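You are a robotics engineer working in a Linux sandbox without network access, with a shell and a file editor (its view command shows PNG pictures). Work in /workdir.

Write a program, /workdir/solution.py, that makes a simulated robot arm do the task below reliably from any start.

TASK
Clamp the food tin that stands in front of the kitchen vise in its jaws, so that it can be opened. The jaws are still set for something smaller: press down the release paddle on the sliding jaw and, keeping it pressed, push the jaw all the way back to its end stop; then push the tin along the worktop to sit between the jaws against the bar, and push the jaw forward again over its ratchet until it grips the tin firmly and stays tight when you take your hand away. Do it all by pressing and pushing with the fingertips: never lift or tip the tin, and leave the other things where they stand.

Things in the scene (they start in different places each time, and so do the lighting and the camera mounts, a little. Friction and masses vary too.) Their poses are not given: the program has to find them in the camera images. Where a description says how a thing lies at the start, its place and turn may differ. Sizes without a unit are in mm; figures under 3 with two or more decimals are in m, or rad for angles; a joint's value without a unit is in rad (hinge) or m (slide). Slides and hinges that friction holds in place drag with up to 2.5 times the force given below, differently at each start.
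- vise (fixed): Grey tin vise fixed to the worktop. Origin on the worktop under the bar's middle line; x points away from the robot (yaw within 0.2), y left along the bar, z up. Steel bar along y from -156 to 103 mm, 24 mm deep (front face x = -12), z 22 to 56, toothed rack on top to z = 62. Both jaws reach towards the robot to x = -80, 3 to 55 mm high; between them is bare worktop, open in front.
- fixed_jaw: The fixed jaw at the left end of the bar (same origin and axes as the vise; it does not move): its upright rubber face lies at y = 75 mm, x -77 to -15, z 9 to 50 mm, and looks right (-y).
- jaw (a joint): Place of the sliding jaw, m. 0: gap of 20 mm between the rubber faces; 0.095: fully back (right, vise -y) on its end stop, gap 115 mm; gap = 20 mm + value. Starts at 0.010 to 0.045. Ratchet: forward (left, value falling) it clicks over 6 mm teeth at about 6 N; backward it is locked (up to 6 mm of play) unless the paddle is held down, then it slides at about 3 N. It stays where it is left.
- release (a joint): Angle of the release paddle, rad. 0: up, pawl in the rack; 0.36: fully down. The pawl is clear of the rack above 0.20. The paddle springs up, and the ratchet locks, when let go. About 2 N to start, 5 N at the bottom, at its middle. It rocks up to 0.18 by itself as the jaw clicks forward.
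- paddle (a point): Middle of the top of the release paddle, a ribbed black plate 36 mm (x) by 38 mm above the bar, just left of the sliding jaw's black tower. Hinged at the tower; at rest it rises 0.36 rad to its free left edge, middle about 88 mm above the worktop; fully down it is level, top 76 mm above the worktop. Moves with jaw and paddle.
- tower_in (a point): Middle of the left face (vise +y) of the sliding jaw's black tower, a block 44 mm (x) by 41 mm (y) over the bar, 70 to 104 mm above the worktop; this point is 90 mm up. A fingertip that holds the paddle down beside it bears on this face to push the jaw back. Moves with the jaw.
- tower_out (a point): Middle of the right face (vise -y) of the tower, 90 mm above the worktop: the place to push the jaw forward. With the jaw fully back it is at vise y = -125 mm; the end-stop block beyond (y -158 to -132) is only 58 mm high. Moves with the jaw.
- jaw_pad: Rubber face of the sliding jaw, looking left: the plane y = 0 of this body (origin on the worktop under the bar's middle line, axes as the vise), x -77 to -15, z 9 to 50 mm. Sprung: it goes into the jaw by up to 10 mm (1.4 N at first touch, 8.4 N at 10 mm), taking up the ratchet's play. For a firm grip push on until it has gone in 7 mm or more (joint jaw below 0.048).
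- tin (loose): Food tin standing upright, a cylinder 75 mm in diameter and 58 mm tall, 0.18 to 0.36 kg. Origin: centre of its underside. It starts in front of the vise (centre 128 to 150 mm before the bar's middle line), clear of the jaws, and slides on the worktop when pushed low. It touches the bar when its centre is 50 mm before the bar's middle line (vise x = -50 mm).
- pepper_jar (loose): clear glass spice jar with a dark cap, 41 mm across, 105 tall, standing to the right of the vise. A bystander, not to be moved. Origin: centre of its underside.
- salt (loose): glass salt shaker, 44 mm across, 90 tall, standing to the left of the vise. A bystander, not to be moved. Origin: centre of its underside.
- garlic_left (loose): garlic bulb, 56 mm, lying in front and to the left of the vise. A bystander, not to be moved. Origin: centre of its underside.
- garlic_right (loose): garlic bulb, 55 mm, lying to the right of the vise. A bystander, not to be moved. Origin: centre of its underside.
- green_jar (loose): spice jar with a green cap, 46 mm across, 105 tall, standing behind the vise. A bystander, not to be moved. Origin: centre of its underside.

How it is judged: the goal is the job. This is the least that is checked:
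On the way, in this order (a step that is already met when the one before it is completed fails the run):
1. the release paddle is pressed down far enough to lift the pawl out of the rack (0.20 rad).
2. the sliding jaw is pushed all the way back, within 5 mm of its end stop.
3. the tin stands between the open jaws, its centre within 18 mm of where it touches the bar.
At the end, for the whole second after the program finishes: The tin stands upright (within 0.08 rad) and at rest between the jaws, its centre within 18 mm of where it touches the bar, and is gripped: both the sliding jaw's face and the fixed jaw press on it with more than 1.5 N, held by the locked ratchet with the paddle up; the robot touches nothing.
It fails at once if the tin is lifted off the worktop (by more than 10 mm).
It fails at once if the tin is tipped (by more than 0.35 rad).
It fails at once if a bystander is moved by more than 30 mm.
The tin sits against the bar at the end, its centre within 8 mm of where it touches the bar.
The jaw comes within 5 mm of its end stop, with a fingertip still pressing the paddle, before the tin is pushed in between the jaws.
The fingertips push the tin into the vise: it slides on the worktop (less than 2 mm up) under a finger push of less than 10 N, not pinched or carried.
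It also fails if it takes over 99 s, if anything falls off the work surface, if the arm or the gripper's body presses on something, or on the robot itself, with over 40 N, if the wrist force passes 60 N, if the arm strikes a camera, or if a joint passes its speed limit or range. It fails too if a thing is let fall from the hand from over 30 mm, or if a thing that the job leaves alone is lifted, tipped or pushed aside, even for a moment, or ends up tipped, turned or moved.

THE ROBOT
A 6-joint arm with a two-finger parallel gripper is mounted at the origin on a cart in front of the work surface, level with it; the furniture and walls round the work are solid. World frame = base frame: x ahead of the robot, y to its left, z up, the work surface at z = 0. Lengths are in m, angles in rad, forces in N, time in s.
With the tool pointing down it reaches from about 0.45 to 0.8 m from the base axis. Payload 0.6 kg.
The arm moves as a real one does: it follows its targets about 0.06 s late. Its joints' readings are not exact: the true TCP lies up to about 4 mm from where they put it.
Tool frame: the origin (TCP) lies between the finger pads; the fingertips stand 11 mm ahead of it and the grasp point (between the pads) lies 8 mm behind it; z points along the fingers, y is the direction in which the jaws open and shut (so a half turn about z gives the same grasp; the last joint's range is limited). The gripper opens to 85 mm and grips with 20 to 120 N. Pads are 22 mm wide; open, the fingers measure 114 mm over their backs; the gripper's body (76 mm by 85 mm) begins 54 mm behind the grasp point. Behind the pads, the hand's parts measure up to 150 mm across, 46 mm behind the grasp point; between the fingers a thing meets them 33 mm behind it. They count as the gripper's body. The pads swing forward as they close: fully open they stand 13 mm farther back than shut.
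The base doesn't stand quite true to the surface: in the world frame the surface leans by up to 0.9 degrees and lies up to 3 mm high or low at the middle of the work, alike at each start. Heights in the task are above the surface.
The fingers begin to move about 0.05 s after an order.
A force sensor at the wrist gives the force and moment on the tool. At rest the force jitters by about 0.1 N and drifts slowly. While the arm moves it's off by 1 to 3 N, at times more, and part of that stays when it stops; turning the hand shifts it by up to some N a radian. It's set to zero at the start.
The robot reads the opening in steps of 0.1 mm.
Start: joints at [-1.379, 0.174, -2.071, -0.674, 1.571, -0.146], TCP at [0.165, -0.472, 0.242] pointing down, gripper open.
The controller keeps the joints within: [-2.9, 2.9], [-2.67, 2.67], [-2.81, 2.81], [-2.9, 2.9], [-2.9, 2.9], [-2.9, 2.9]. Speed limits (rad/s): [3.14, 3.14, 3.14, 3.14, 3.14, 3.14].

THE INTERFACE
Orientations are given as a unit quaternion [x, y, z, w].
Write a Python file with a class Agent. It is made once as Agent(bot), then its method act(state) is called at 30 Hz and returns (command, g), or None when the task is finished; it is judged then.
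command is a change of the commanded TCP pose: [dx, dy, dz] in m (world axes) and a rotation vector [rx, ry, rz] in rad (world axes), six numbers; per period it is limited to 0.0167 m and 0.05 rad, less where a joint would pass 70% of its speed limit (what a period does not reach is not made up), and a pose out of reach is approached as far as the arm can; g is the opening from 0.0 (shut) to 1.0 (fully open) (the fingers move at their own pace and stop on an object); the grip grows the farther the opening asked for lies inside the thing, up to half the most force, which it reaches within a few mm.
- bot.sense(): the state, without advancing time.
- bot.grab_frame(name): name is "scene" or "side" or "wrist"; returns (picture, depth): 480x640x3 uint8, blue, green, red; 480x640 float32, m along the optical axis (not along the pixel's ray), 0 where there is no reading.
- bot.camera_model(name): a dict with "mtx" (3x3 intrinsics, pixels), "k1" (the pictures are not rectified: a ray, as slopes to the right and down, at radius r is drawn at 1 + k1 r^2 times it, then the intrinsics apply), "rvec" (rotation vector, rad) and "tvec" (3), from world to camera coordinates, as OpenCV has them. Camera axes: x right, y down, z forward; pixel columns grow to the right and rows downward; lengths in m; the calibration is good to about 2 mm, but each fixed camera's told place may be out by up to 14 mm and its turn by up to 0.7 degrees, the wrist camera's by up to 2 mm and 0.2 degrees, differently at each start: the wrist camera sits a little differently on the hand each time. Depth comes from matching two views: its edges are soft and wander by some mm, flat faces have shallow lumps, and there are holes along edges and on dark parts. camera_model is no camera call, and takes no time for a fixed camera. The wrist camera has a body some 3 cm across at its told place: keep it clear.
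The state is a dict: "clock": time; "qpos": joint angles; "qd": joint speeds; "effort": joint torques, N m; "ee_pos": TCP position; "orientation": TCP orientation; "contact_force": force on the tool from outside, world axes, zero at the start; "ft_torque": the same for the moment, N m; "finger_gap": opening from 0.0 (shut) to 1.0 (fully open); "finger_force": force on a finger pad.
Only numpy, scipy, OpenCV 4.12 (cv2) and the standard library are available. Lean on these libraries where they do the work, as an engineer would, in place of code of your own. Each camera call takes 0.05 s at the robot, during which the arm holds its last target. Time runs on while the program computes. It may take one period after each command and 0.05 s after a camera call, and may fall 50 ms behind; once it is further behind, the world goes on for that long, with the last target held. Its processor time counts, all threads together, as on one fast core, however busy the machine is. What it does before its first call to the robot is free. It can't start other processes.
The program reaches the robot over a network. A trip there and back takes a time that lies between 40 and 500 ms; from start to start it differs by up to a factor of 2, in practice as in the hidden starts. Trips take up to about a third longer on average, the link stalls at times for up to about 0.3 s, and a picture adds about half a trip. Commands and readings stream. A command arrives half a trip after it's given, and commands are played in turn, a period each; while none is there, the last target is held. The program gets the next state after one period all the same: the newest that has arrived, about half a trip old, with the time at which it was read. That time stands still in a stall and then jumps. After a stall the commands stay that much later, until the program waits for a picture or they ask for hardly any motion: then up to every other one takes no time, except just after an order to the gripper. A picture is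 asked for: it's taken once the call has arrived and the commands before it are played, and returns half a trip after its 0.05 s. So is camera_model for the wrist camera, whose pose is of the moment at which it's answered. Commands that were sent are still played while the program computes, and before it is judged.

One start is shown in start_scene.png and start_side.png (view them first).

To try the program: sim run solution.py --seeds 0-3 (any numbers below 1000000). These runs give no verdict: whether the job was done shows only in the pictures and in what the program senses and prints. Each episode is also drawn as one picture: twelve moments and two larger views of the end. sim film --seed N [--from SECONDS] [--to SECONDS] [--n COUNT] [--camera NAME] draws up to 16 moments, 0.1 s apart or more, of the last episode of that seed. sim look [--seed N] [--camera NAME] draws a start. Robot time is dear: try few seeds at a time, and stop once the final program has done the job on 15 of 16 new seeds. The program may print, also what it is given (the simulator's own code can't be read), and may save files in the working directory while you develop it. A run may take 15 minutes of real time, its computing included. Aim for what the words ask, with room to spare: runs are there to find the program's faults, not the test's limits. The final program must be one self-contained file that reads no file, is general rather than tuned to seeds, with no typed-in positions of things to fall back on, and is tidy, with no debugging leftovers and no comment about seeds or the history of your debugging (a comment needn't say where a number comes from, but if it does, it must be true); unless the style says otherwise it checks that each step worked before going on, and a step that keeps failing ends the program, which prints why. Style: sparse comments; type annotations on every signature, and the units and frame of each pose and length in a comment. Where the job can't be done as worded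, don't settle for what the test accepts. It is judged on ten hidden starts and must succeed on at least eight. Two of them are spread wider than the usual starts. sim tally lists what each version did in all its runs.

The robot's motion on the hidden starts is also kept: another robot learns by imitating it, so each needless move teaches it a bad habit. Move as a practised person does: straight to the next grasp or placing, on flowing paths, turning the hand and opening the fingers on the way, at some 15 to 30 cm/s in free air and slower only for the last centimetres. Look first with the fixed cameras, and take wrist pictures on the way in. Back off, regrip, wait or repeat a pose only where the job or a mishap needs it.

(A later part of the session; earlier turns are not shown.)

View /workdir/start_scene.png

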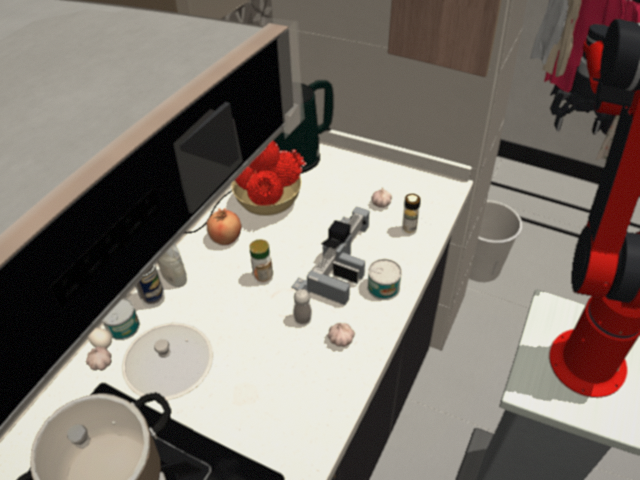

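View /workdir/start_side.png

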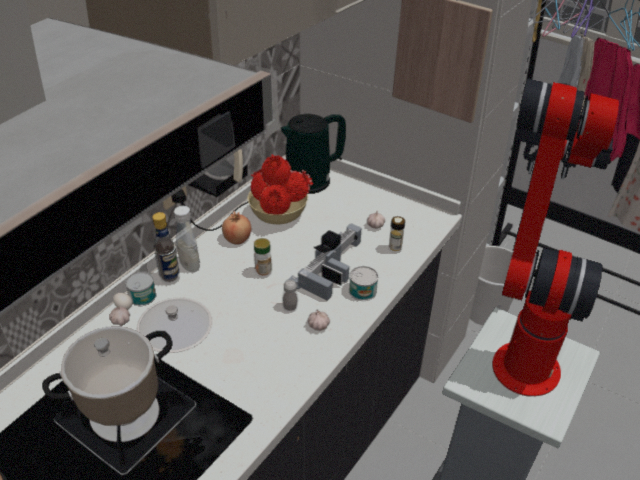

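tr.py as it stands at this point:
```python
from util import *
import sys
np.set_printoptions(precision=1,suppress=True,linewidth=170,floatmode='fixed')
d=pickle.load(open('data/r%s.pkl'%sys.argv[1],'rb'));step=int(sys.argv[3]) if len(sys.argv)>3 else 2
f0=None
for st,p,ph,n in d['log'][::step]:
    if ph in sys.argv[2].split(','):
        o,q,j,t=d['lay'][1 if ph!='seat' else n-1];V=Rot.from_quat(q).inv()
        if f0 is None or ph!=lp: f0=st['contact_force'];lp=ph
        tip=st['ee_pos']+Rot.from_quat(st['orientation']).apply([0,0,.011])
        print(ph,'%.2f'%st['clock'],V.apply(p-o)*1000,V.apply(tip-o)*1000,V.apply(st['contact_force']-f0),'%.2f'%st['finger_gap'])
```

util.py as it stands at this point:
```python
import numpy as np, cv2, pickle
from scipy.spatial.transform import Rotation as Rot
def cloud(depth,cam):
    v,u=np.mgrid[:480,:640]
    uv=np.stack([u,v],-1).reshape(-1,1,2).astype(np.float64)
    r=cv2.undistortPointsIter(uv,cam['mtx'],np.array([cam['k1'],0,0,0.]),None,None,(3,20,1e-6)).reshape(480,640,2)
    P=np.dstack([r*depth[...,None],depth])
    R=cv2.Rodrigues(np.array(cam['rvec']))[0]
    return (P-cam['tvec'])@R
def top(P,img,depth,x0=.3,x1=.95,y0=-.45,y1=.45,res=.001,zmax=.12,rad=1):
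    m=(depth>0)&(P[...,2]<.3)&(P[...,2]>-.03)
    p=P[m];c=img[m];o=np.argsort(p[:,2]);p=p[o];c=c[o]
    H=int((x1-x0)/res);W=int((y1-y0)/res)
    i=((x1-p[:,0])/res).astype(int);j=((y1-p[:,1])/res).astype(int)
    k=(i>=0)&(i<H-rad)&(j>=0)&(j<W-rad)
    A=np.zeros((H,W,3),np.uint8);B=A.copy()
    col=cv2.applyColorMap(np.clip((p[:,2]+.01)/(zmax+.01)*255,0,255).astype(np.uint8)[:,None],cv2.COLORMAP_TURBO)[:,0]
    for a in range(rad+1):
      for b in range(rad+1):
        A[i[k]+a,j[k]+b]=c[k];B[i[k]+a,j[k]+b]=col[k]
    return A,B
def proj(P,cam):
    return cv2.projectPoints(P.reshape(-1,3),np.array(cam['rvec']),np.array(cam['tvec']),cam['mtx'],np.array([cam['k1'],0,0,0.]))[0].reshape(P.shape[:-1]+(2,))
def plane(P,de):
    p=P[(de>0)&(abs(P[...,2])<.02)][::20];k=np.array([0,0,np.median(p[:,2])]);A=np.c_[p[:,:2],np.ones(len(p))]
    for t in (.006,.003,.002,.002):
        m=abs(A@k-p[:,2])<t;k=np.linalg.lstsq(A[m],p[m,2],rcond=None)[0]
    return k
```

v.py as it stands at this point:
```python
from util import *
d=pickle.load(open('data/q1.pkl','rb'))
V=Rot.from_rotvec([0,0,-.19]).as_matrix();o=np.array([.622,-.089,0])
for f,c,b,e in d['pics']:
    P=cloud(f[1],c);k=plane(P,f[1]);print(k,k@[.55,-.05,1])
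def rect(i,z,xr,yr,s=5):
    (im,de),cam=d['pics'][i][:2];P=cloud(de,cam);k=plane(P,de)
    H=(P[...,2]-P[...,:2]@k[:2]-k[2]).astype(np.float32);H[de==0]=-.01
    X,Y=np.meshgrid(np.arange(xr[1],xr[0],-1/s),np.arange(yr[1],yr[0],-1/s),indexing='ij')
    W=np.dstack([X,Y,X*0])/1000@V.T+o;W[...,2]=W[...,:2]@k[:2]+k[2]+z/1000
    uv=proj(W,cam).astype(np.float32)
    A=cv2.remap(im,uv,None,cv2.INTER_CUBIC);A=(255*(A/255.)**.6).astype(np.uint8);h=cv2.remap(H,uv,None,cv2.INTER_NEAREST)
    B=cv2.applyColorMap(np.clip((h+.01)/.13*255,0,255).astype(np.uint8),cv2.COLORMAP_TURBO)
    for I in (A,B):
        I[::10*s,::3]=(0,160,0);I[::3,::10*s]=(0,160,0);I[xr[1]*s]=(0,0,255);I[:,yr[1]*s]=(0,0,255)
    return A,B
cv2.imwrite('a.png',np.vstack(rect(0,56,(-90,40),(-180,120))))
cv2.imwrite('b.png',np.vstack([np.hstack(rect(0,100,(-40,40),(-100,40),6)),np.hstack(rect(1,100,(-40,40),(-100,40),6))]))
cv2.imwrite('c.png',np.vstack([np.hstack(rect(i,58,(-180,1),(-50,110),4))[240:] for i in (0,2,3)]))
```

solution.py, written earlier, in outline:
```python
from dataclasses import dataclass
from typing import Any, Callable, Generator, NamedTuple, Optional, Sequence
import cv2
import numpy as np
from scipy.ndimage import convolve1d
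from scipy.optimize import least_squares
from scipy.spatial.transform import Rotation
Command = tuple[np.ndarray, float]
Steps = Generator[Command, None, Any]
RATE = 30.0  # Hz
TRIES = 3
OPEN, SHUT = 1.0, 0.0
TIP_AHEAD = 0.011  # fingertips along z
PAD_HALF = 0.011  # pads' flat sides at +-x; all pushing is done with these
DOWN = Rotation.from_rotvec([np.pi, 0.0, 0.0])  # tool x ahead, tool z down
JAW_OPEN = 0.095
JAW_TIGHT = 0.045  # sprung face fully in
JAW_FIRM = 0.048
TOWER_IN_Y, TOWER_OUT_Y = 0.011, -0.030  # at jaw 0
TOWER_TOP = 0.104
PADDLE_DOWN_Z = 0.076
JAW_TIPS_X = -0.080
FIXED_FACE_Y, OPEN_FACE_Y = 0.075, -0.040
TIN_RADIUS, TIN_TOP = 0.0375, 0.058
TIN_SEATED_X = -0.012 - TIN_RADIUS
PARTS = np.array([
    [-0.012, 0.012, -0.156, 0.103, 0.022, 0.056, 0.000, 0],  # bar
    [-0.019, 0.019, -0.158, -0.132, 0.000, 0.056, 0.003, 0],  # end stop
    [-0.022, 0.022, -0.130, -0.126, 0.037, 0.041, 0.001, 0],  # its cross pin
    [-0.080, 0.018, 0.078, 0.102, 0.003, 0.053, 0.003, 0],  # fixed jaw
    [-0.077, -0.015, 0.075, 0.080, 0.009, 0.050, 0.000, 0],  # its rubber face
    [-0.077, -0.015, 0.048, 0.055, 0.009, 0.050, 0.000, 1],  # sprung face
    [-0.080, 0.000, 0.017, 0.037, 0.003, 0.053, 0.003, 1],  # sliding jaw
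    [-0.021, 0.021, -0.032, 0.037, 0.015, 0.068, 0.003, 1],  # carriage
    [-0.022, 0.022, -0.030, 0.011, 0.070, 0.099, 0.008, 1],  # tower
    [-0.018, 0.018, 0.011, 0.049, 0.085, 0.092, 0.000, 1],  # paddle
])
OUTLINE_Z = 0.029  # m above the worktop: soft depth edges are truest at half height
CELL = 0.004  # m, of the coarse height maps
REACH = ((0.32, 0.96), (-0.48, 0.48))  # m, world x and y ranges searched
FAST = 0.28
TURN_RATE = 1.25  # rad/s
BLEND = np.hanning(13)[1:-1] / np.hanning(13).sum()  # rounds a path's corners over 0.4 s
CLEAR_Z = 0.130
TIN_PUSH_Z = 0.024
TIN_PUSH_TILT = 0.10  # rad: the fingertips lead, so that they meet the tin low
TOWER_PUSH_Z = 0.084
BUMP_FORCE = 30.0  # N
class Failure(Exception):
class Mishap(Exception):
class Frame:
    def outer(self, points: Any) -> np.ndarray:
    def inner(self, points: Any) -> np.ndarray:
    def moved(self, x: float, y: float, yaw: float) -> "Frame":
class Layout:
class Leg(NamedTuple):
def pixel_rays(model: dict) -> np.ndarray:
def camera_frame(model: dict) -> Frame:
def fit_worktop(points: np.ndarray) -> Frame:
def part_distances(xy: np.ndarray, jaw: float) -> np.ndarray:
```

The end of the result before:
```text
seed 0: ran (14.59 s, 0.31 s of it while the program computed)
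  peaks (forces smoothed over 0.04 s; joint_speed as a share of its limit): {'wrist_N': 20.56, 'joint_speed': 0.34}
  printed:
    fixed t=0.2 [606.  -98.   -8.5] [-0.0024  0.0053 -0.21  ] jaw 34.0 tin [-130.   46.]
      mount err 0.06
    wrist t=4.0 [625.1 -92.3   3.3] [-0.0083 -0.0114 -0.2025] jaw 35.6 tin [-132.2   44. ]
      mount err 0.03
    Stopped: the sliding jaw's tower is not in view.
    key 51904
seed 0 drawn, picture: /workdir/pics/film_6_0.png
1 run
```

```bash
cd /workdir; python3 tr.py 51904 open; cat > pics.py <<'E'
from util import *
import sys
from solution import *
rows=[]
for key in sys.argv[1:]:
    d=pickle.load(open('data/r%s.pkl'%key,'rb'));cam0=d['models']['wrist'];ims=[]
    W=[p for p in d['pics'] if p[0]=='wrist'];st0=d['log'][0][0]
    fr=lambda st:Frame(Rot.from_quat(st['orientation']),st['ee_pos'])
    C=camera_frame(cam0);T0=fr(st0);M=Frame(T0.rot.inv()*C.rot,T0.inner(C.origin))
    for i,(n,(im,de),st) in enumerate(W):
        im=(255*(im/255.)**.7).astype(np.uint8)
        if i+1<len(d['lay']):
            T=fr(st);R=(T.rot*M.rot).inv();cam=dict(cam0,rvec=R.as_rotvec(),tvec=-R.apply(T.outer(M.origin)))
            o,q,j,t=d['lay'][i+1];V=Frame(Rot.from_quat(q),o)
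            def poly(P): cv2.polylines(im,[(proj(V.outer(P),cam)*16).astype(np.int32)],True,(0,0,255),1,cv2.LINE_AA,4)
            for p in PARTS:
                y=-j*p[7];poly(np.array([[p[0],p[2]+y,p[5]],[p[1],p[2]+y,p[5]],[p[1],p[3]+y,p[5]],[p[0],p[3]+y,p[5]]]))
            a=np.linspace(0,6.283,60);poly(np.c_[t[0]+.0375*np.cos(a),t[1]+.0375*np.sin(a),a*0+.058])
        ims.append(im)
    rows.append(np.hstack((ims+[ims[0]*0]*3)[:3]))
cv2.imwrite('a.png',np.vstack(rows))
E
python3 pics.py 51904
```

View /workdir/a.png

```text
open 3.33 [-37.8 -50.1 200.9] [-55.9 -68.2 198.5] [0.0 0.0 0.0] 1.00
open 4.11 [-37.4 -49.6 200.0] [-37.7 -50.1 201.0] [-1.6  0.3  0.3] 1.00
open 4.17 [-35.8 -47.8 196.6] [-37.7 -50.1 201.1] [-1.7  0.2  0.3] 1.00
open 4.22 [-32.9 -44.4 190.1] [-37.7 -50.1 201.2] [-1.6  0.2  0.2] 1.00
open 4.31 [-28.8 -39.7 181.2] [-37.5 -50.1 201.3] [-1.6  0.2  0.1] 1.00
open 4.38 [-24.3 -34.6 171.4] [-37.5 -50.1 201.3] [-1.7  0.3  0.2] 1.00
open 4.44 [-19.8 -29.4 161.5] [-37.5 -50.1 201.3] [-1.6  0.2  0.1] 0.98
open 4.52 [-15.3 -24.2 151.7] [-36.9 -50.2 201.6] [-2.1  0.1  0.3] 0.87
open 4.58 [-10.9 -19.1 141.8] [-34.5 -49.4 200.3] [-1.7 -0.5  1.5] 0.76
open 4.64 [ -6.6 -14.2 132.1] [-31.9 -46.7 195.5] [-1.3 -0.1  1.5] 0.66
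open 4.71 [ -3.1 -10.3 123.1] [-29.0 -41.9 185.7] [-0.8 -0.3  1.2] 0.55
open 4.78 [ -0.9  -8.2 115.3] [-27.1 -37.6 176.0] [-3.4 -0.9  0.0] 0.42
open 4.85 [ -0.1  -7.8 108.7] [-20.8 -32.0 166.4] [-1.3 -0.5  0.8] 0.28
open 4.91 [  0.0  -8.3 102.7] [-17.2 -27.2 157.0] [-0.9  0.2  0.6] 0.17
open 4.97 [ 0.0 -8.9 97.2] [-13.1 -22.0 146.5] [-1.5 -0.3  0.2] 0.05
open 5.04 [ 0.0 -9.3 92.7] [ -8.6 -16.9 136.8] [-1.5 -0.1  0.1] 0.00
open 5.08 [ 0.0 -9.5 89.4] [ -6.5 -14.4 131.9] [-1.2 -0.1 -0.4] 0.00
open 5.15 [ 0.0 -9.6 86.8] [ -3.5 -10.2 121.9] [-3.1 -0.2 -0.8] 0.00
open 5.23 [ 0.0 -9.6 84.5] [ -0.5  -7.7 112.9] [-0.9  0.1  0.4] 0.00
open 5.31 [ 0.0 -9.6 82.3] [  0.3  -7.7 105.7] [-1.2 -0.1 -0.6] 0.00
open 5.38 [-0.0 -9.6 80.4] [  1.1  -8.2 101.1] [-1.6  0.4  0.7] 0.00
open 5.45 [ 0.0 -9.6 79.1] [ 1.0 -8.7 95.5] [-1.7  0.0  0.6] 0.00
open 5.52 [ 0.0 -9.6 78.4] [ 0.4 -9.3 91.1] [-1.9 -0.4  0.5] 0.00
open 5.57 [ 0.0 -9.6 77.9] [ 0.4 -9.4 88.9] [-1.8 -0.1  0.4] 0.00
open 5.65 [ 0.0 -9.6 77.5] [ 0.8 -9.4 86.5] [-1.8  0.2  0.8] 0.00
open 5.71 [-0.0 -9.6 77.1] [ 0.9 -9.4 84.7] [-1.2 -0.2  0.9] 0.00
open 5.78 [-0.0 -9.6 76.7] [ 0.7 -9.4 82.4] [-1.4 -0.0  0.6] 0.00
open 5.85 [ 0.0 -9.6 76.3] [ 1.0 -8.7 81.0] [-3.2  1.4  3.3] 0.00
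open 5.89 [ 0.0 -9.6 75.9] [ 1.0 -8.6 80.3] [-2.6  1.9  3.8] 0.00
open 5.97 [ 0.0 -9.6 75.5] [ 1.2 -8.6 79.7] [-2.7  2.0  4.3] 0.00
open 6.03 [-0.0 -9.6 75.1] [ 1.2 -8.4 79.4] [-2.6  2.7  4.5] 0.00
open 6.11 [ 0.0 -9.6 74.7] [ 1.2 -8.5 79.0] [-2.2  3.0  4.6] 0.00
open 6.17 [-0.0 -9.6 74.3] [ 1.3 -8.6 78.5] [-2.0  3.0  4.9] -0.00
open 6.22 [-0.0 -9.6 73.9] [ 1.3 -8.6 78.2] [-1.8  3.1  4.9] -0.00
open 6.32 [ 0.0 -9.6 73.5] [ 1.2 -8.7 77.5] [-1.4  3.4  5.3] -0.00
open 6.38 [ 0.0 -9.6 73.1] [ 1.2 -8.8 77.1] [-1.1  3.8  5.4] -0.00
open 6.42 [ 0.0 -9.6 72.7] [ 1.1 -8.8 76.8] [-1.2  3.9  5.5] -0.00
open 6.51 [ 0.0 -9.6 72.3] [ 1.1 -8.8 76.2] [-1.1  4.1  5.9] -0.00
open 6.58 [ 0.0 -9.6 71.9] [ 1.1 -8.8 75.9] [-1.1  4.5  6.1] -0.00
open 6.64 [ 0.0 -9.6 71.5] [ 1.0 -8.6 75.4] [-1.1  4.8  6.4] -0.00
open 6.71 [-0.0 -9.6 71.1] [ 1.1 -8.5 75.1] [-1.3  5.2  6.6] -0.00
open 6.78 [-0.0 -9.6 70.7] [ 1.1 -8.5 74.7] [-1.5  5.3  6.6] -0.00
open 6.83 [ 0.0 -9.6 70.3] [ 1.1 -8.4 74.3] [-1.7  5.6  6.9] -0.00
open 6.89 [ 0.0 -9.6 70.1] [ 1.1 -8.3 73.9] [-1.7  5.8  7.2] -0.00
open 6.98 [ 0.0 -9.6 70.2] [ 1.1 -8.3 73.4] [-1.9  5.8  7.1] -0.00
open 7.05 [ 0.0 -9.9 70.6] [ 1.1 -8.3 73.0] [-1.8  5.6  7.1] -0.00
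open 7.12 [  0.0 -10.4  71.3] [ 1.1 -8.3 72.7] [-2.0  5.9  7.2] -0.00
open 7.15 [  0.0 -11.2  72.3] [ 1.1 -8.3 72.5] [-2.0  5.9  7.3] -0.00
open 7.23 [  0.0 -12.5  73.2] [ 1.1 -8.3 72.0] [-2.2  6.0  7.3] -0.00
open 7.31 [  0.0 -14.8  73.9] [ 1.1 -8.3 71.6] [-2.7  5.9  8.3] -0.00
open 7.38 [  0.0 -18.4  74.2] [ 1.1 -8.4 71.5] [-3.1  5.6  8.4] -0.00
open 7.44 [  0.0 -22.8  74.2] [ 1.1 -8.4 71.6] [-3.1  5.7  8.5] -0.00
open 7.48 [ -0.0 -27.5  74.2] [ 1.1 -8.4 71.6] [-3.0  6.0  8.4] -0.00
open 7.58 [  0.0 -32.1  74.2] [ 1.0 -9.1 72.1] [-1.3  6.1  6.7] -0.00
open 7.62 [  0.0 -36.8  74.2] [ 1.1 -9.7 72.8] [-1.5  6.0  6.5] -0.00
open 7.71 [ -0.0 -41.5  74.2] [  1.1 -11.3  73.9] [-1.9  6.5  6.9] -0.00
open 7.78 [  0.0 -46.1  74.2] [  1.1 -13.8  74.5] [-1.4  7.1  6.8] -0.00
open 7.85 [  0.0 -50.8  74.2] [  1.1 -17.6  74.8] [-1.5  6.8  7.3] -0.00
open 7.89 [  0.0 -55.4  74.2] [  1.1 -20.5  74.8] [-1.3  6.8  7.4] -0.00
open 7.98 [ -0.0 -59.5  74.2] [  1.1 -27.3  74.7] [-1.7  5.9  7.0] -0.00
open 8.04 [  0.0 -62.8  74.2] [  1.2 -31.4  74.8] [-1.2  6.4  6.8] -0.00
open 8.11 [  0.0 -65.2  74.2] [  1.2 -36.1  74.7] [-1.1  6.2  7.3] -0.00
open 8.17 [  0.0 -66.9  74.2] [  1.2 -40.2  74.7] [-1.4  6.1  7.1] -0.00
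open 8.25 [  0.0 -68.4  74.2] [  1.2 -46.0  74.7] [-0.3  5.9  7.0] -0.00
open 8.31 [  0.0 -69.6  74.2] [  1.2 -50.1  74.8] [-0.2  6.0  7.0] -0.00
open 8.38 [  0.0 -70.3  74.2] [  1.0 -55.4  74.8] [-0.7  4.8  7.3] -0.00
open 8.43 [  0.0 -70.7  74.2] [  0.7 -58.5  74.5] [-1.2  5.6  7.5] -0.00
open 8.50 [  0.0 -71.1  74.2] [  0.7 -61.7  74.7] [-1.4  5.9  7.7] -0.00
open 8.58 [  0.0 -71.4  74.2] [  0.7 -64.5  74.7] [-0.9  5.9  7.2] -0.00
open 8.65 [  0.0 -71.7  74.2] [  0.8 -66.1  74.8] [-1.3  5.4  7.3] -0.00
open 8.71 [  0.0 -72.1  74.2] [  0.8 -67.3  74.8] [-1.0  5.6  7.7] -0.00
open 8.78 [ -0.0 -72.4  74.2] [  0.8 -68.4  74.9] [-0.8  5.8  7.5] -0.00
open 8.84 [  0.0 -72.7  74.2] [  0.8 -69.1  74.9] [-1.2  5.8  7.4] -0.00
open 8.91 [  0.0 -73.1  74.2] [  0.8 -69.3  74.9] [-1.2  5.7  7.5] -0.00
open 8.97 [  0.0 -73.4  74.2] [  0.8 -69.7  74.9] [-1.1  5.7  7.6] -0.00
open 9.05 [ -0.0 -73.7  74.2] [  0.8 -70.0  74.9] [-1.3  5.6  7.5] -0.00
open 9.12 [  0.0 -74.1  74.2] [  0.8 -70.4  74.9] [-1.3  5.7  7.5] -0.00
open 9.17 [  0.0 -74.4  74.2] [  0.8 -70.6  75.0] [-1.2  5.8  7.5] -0.00
open 9.25 [  0.0 -74.7  74.2] [  0.8 -71.0  74.9] [-1.2  5.8  7.6] -0.00
open 9.29 [  0.0 -75.1  74.2] [  0.8 -71.2  75.0] [-1.1  5.8  7.4] -0.00
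open 9.38 [ -0.0 -75.4  74.2] [  0.8 -71.7  75.0] [-1.2  5.9  7.6] -0.00
open 9.44 [  0.0 -75.7  74.2] [  0.8 -72.0  75.0] [-1.3  5.9  7.8] -0.00
open 9.45 [  0.0 -76.1  74.2] [  0.8 -72.0  75.0] [-1.2  5.9  7.6] -0.00
open 9.57 [  0.0 -76.4  74.2] [  0.8 -72.6  75.0] [-1.1  5.8  7.4] -0.00
open 9.64 [ -0.0 -76.7  74.2] [  0.8 -73.0  75.0] [-1.0  5.7  7.6] -0.00
open 9.72 [  0.0 -77.1  74.2] [  0.8 -73.4  75.1] [-1.3  5.6  7.4] -0.00
open 9.78 [  0.0 -77.4  74.2] [  0.8 -73.5  75.0] [-1.5  6.0  7.8] -0.00
open 9.83 [  0.0 -77.7  74.2] [  0.8 -73.5  75.1] [-1.6  6.5  8.0] -0.00
open 9.91 [ -0.0 -78.1  74.2] [  0.8 -73.5  75.1] [-1.9  7.0  8.3] -0.00
open 9.97 [ -0.0 -78.4  74.2] [  0.8 -73.5  75.1] [-2.2  7.5  8.6] -0.00
open 10.05 [  0.0 -78.7  74.2] [  0.9 -73.5  75.1] [-2.4  8.1  8.8] -0.00
open 10.11 [  0.0 -79.1  74.2] [  0.9 -73.5  75.1] [-2.7  8.6  9.2] -0.00
open 10.18 [  0.0 -79.4  74.2] [  0.9 -73.5  75.1] [-2.8  9.2  9.5] -0.00
open 10.25 [ -0.0 -79.7  74.2] [  0.9 -73.5  75.1] [-3.4  9.8  9.9] -0.00
open 10.30 [  0.0 -80.1  74.2] [  0.9 -73.6  75.0] [-3.4 10.2 10.1] -0.00
open 10.36 [  0.0 -80.4  74.2] [  0.9 -73.5  75.1] [-3.6 10.7 10.3] -0.00
open 10.43 [  0.0 -80.7  74.2] [  0.9 -73.5  75.1] [-3.9 11.3 10.6] 0.00
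open 10.51 [  0.0 -80.9  74.2] [  0.9 -73.5  75.1] [-4.4 12.1 11.0] 0.00
open 10.57 [  0.0 -81.0  74.2] [  0.9 -73.6  75.1] [-4.7 12.5 11.3] 0.00
open 10.63 [  0.0 -81.0  74.2] [  0.9 -73.5  75.1] [-4.9 13.1 11.7] 0.00
```

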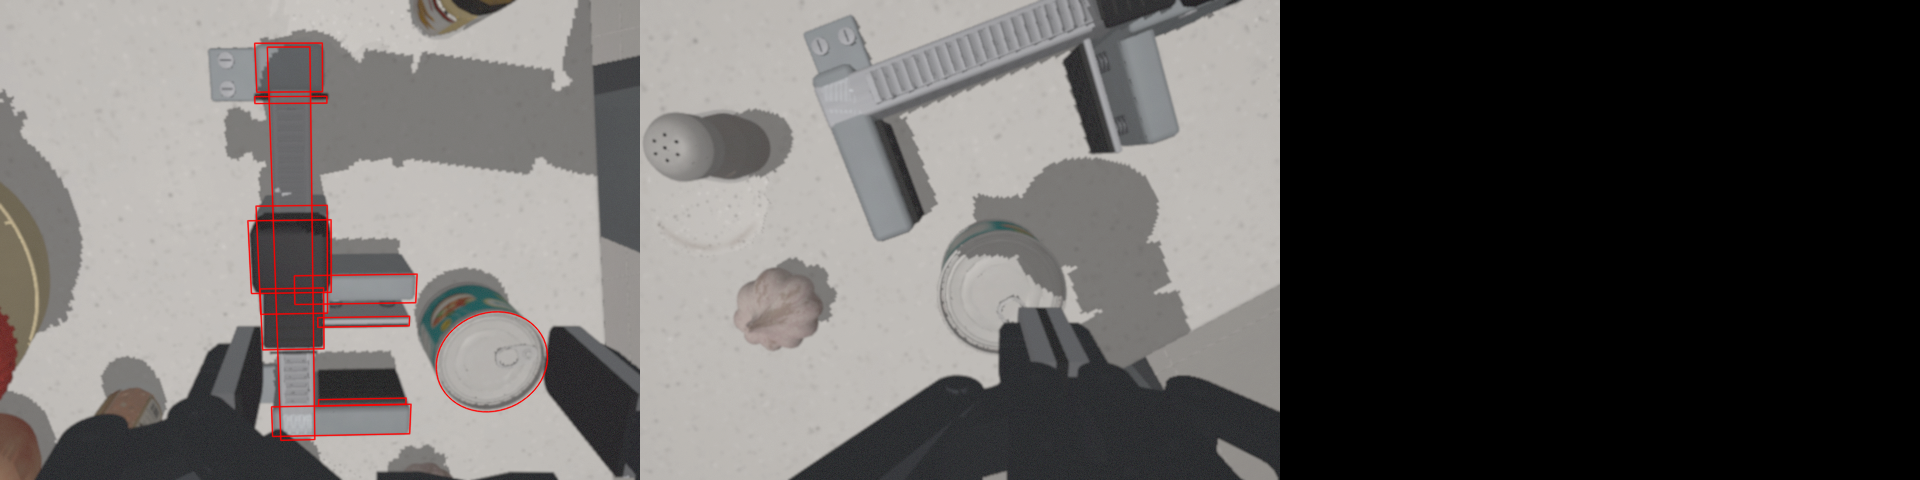

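```bash
cd /workdir; sim film --seed 0 --from 5.4 --to 10.8 --n 12 --camera wrist; cat > v.py <<'E'
from util import *
from solution import *
np.set_printoptions(precision=1,suppress=True,linewidth=170,floatmode='fixed')
d=pickle.load(open('data/r51904.pkl','rb'));cam0=d['models']['wrist']
fr=lambda st:Frame(Rot.from_quat(st['orientation']),st['ee_pos'])
C=camera_frame(cam0);T0=fr(d['log'][0][0]);M=Frame(T0.rot.inv()*C.rot,T0.inner(C.origin))
o,q,j,t=d['lay'][1];V=Frame(Rot.from_quat(q),o)
for n,(im,de),st in d['pics'][1:]:
    S=M.outer(pixel_rays(cam0)*de[...,None]);P=V.inner(fr(st).outer(S))[de>0]*1000
    print(st['ee_pos']*1000)
    for y in list(range(-70,20,4))+[40,60,90]:
        m=(abs(P[:,0])<8)&(abs(P[:,1]-y)<1)&(P[:,2]<120);print(y,np.median(P[m,2]).round(1) if m.any() else None,end=' | ')
    for c in [(-132,44),(-50,50),(-50,90),(-100,-40)]:
        m=(np.hypot(*(P[:,:2]-c).T)<8)&(P[:,2]<120);print(c,np.median(P[m,2]))
E
python3 v.py
```

```text
picture: /workdir/pics/part_0_0.png
[ 575.9 -131.6  214.8]
-70 60.5 | -66 78.7 | -62 102.0 | -58 103.8 | -54 104.1 | -50 103.8 | -46 103.7 | -42 103.8 | -38 103.9 | -34 103.8 | -30 103.9 | -26 102.0 | -22 94.6 | -18 86.9 | -14 82.5 | -10 84.1 | -6 85.5 | -2 86.6 | 2 88.6 | 6 89.2 | 10 90.5 | 14 87.5 | 18 82.2 | 40 60.3 | 60 60.0 | 90 56.1 | (-132, 44) 54.24308488639768
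(-50, 50) -0.10399745080865919
(-50, 90) 56.00104088422705
(-100, -40) 0.11365440052967597
[518.5 -31.1 182.9]
-70 None | -66 None | -62 None | -58 None | -54 None | -50 56.3 | -46 56.7 | -42 55.6 | -38 57.5 | -34 56.9 | -30 55.3 | -26 57.1 | -22 57.1 | -18 55.2 | -14 57.4 | -10 56.7 | -6 55.7 | -2 57.5 | 2 56.8 | 6 55.8 | 10 57.2 | 14 57.3 | 18 55.7 | 40 56.6 | 60 55.9 | 90 53.2 | (-132, 44) 52.09483407100417
(-50, 50) -2.5239963395101115
(-50, 90) 53.544077635068554
(-100, -40) -2.6105224883360854
```

View /workdir/pics/part_0_0.png

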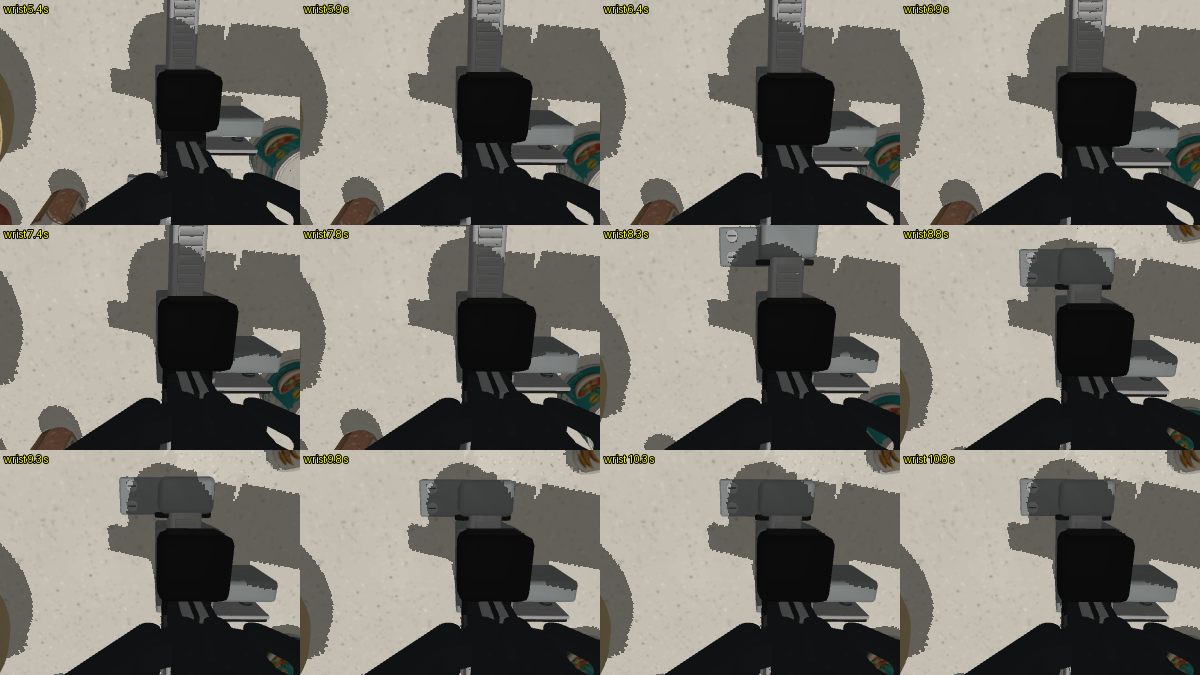

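```bash
cd /workdir; cat > v.py <<'E'
from util import *
from solution import *
np.set_printoptions(precision=4,suppress=True,linewidth=170,floatmode='fixed')
for f in ('q0','q1'):
  d=pickle.load(open(f'data/{f}.pkl','rb'))
  for (im,de),c,b,e in d['pics']:
    P=cloud(de,c);k=plane(P,de);T=Rot.from_quat(e['orientation']).as_matrix();Q=((P-e['ee_pos'])@T)[(de>0)&(de<.17)]
    m=(de>0)&(abs(P[...,2]-P[...,:2]@k[:2]-k[2])<.004);r=(P[...,2]-P[...,:2]@k[:2]-k[2])[m]
    print(f,e['ee_pos'],k,'z at vise %.1f'%(1000*k@[.6,-.05,1]),'z at ctr %.1f'%(1000*P[m][:,2].mean()),'rms %.2f'%(r.std()*1000),'me %.2f'%(1000*mount_error(Q,.085*e['finger_gap'])),'depth px %.2f'%(np.median(de[355:365,425:435])*1000), (b['ee_pos']-e['ee_pos'])*1000)
d=pickle.load(open('data/r51904.pkl','rb'))
for st,p,ph,n in d['log'][78:104]: print('%.2f'%st['clock'],p,st['ee_pos'],(Rot.from_quat(st['orientation'])*Rot.from_quat(d['pics'][1][2]['orientation']).inv()).as_rotvec())
print(d['pics'][1][2]['clock'],d['pics'][1][2]['ee_pos'])
E
python3 v.py
```

```text
q0 [0.6209 0.0452 0.2277] [ 0.0023 -0.0058 -0.0014] z at vise 0.2 z at ctr -0.6 rms 0.83 me -0.00 depth px 117.64 [-0.3269  0.1062 -0.4041]
q0 [0.6210 0.0450 0.2277] [ 0.0015 -0.0053 -0.0015] z at vise -0.3 z at ctr -1.1 rms 0.83 me 0.03 depth px 117.72 [-0.0013 -0.0315 -0.0355]
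q0 [0.6011 0.0248 0.1879] [-0.0010 -0.0044 -0.0015] z at vise -1.9 z at ctr -2.5 rms 0.79 me -0.17 depth px 118.30 [ 0.3556 -0.0675  0.7058]
q0 [0.6709 0.0250 0.1677] [ 0.0026 -0.0058 -0.0013] z at vise 0.5 z at ctr -0.0 rms 0.76 me -0.14 depth px 117.95 [-0.3446 -0.0138 -0.8757]
q0 [0.4511 0.0450 0.1279] [-0.0030 -0.0051 -0.0019] z at vise -3.5 z at ctr -3.8 rms 0.74 me -0.05 depth px 0.00 [ 0.4780 -0.0409  0.5773]
q0 [0.4510 0.0450 0.1078] [ 0.0017 -0.0049 -0.0021] z at vise -0.9 z at ctr -1.7 rms 0.73 me -0.05 depth px 258.49 [ 0.1861  0.0360 -0.0227]
q1 [ 0.5848 -0.1070  0.2247] [ 0.0074 -0.0080 -0.0038] z at vise 1.0 z at ctr 1.9 rms 0.88 me -0.09 depth px 118.04 [-0.1509 -0.0105 -0.1437]
q1 [ 0.6007 -0.0951  0.1673] [ 0.0088 -0.0080 -0.0043] z at vise 1.3 z at ctr 2.3 rms 0.79 me -0.07 depth px 118.21 [ 0.0286 -0.0707 -0.1078]
q1 [ 0.4609 -0.0274  0.1473] [ 0.0010 -0.0049 -0.0023] z at vise -1.4 z at ctr -1.8 rms 0.75 me -0.04 depth px 117.80 [ 0.5252 -0.1547  0.9868]
q1 [ 0.4412 -0.0237  0.0972] [ 0.0044 -0.0055 -0.0023] z at vise 0.6 z at ctr -0.2 rms 0.71 me 0.01 depth px 118.11 [0.5357 0.0401 0.1979]
4.22 [ 0.5820 -0.1274  0.1933] [ 0.5762 -0.1317  0.2153] [-0.0003 -0.0010 -0.0000]
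4.26 [ 0.5844 -0.1257  0.1890] [ 0.5762 -0.1318  0.2154] [-0.0004 -0.0012 -0.0001]
4.31 [ 0.5870 -0.1238  0.1844] [ 0.5763 -0.1318  0.2154] [-0.0005 -0.0014 -0.0000]
4.33 [ 0.5898 -0.1217  0.1795] [ 0.5763 -0.1318  0.2154] [-0.0005 -0.0014 -0.0001]
4.38 [ 0.5925 -0.1197  0.1746] [ 0.5763 -0.1318  0.2155] [-0.0006 -0.0016 -0.0001]
4.41 [ 0.5953 -0.1177  0.1697] [ 0.5763 -0.1318  0.2155] [-0.0006 -0.0016 -0.0001]
4.44 [ 0.5981 -0.1156  0.1648] [ 0.5764 -0.1318  0.2155] [-0.0006 -0.0017 -0.0001]
4.47 [ 0.6008 -0.1136  0.1599] [ 0.5765 -0.1318  0.2156] [-0.0008 -0.0022 -0.0002]
4.52 [ 0.6036 -0.1116  0.1549] [ 0.5769 -0.1319  0.2158] [-0.0014 -0.0038 -0.0007]
4.55 [ 0.6064 -0.1095  0.1500] [ 0.5779 -0.1320  0.2156] [-0.0023 -0.0062 -0.0012]
4.58 [ 0.6092 -0.1075  0.1451] [ 0.5793 -0.1317  0.2145] [-0.0031 -0.0084 -0.0014]
4.60 [ 0.6119 -0.1055  0.1402] [ 0.5801 -0.1313  0.2136] [-0.0033 -0.0093 -0.0014]
4.64 [ 0.6145 -0.1036  0.1354] [ 0.5824 -0.1296  0.2097] [-0.0025 -0.0106 -0.0010]
4.67 [ 0.6168 -0.1020  0.1308] [ 0.5844 -0.1277  0.2053] [-0.0013 -0.0107 -0.0004]
4.71 [ 0.6188 -0.1006  0.1265] [ 0.5864 -0.1256  0.1999] [ 0.0002 -0.0095  0.0006]
4.75 [ 0.6203 -0.0997  0.1224] [ 0.5877 -0.1231  0.1934] [ 0.0026 -0.0059  0.0016]
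4.78 [ 0.6213 -0.0991  0.1187] [ 0.5893 -0.1219  0.1902] [ 0.0027 -0.0065  0.0016]
4.82 [ 0.6220 -0.0989  0.1152] [ 0.5935 -0.1199  0.1853] [ 0.0025 -0.0111  0.0019]
4.85 [ 0.6223 -0.0990  0.1120] [ 0.5965 -0.1178  0.1806] [ 0.0031 -0.0134  0.0027]
4.88 [ 0.6224 -0.0992  0.1090] [ 0.5986 -0.1160  0.1767] [ 0.0037 -0.0141  0.0033]
4.91 [ 0.6224 -0.0995  0.1060] [ 0.6011 -0.1139  0.1713] [ 0.0048 -0.0145  0.0039]
4.94 [ 0.6223 -0.0999  0.1032] [ 0.6036 -0.1118  0.1659] [ 0.0057 -0.0147  0.0042]
4.97 [ 0.6223 -0.1002  0.1006] [ 0.6063 -0.1098  0.1608] [ 0.0064 -0.0158  0.0047]
5.01 [ 0.6223 -0.1004  0.0982] [ 0.6091 -0.1077  0.1558] [ 0.0070 -0.0173  0.0053]
5.04 [ 0.6223 -0.1006  0.0961] [ 0.6119 -0.1057  0.1511] [ 0.0076 -0.0190  0.0058]
5.08 [ 0.6223 -0.1007  0.0943] [ 0.6144 -0.1038  0.1462] [ 0.0083 -0.0202  0.0065]
3.9083 [ 0.5759 -0.1316  0.2148]
```

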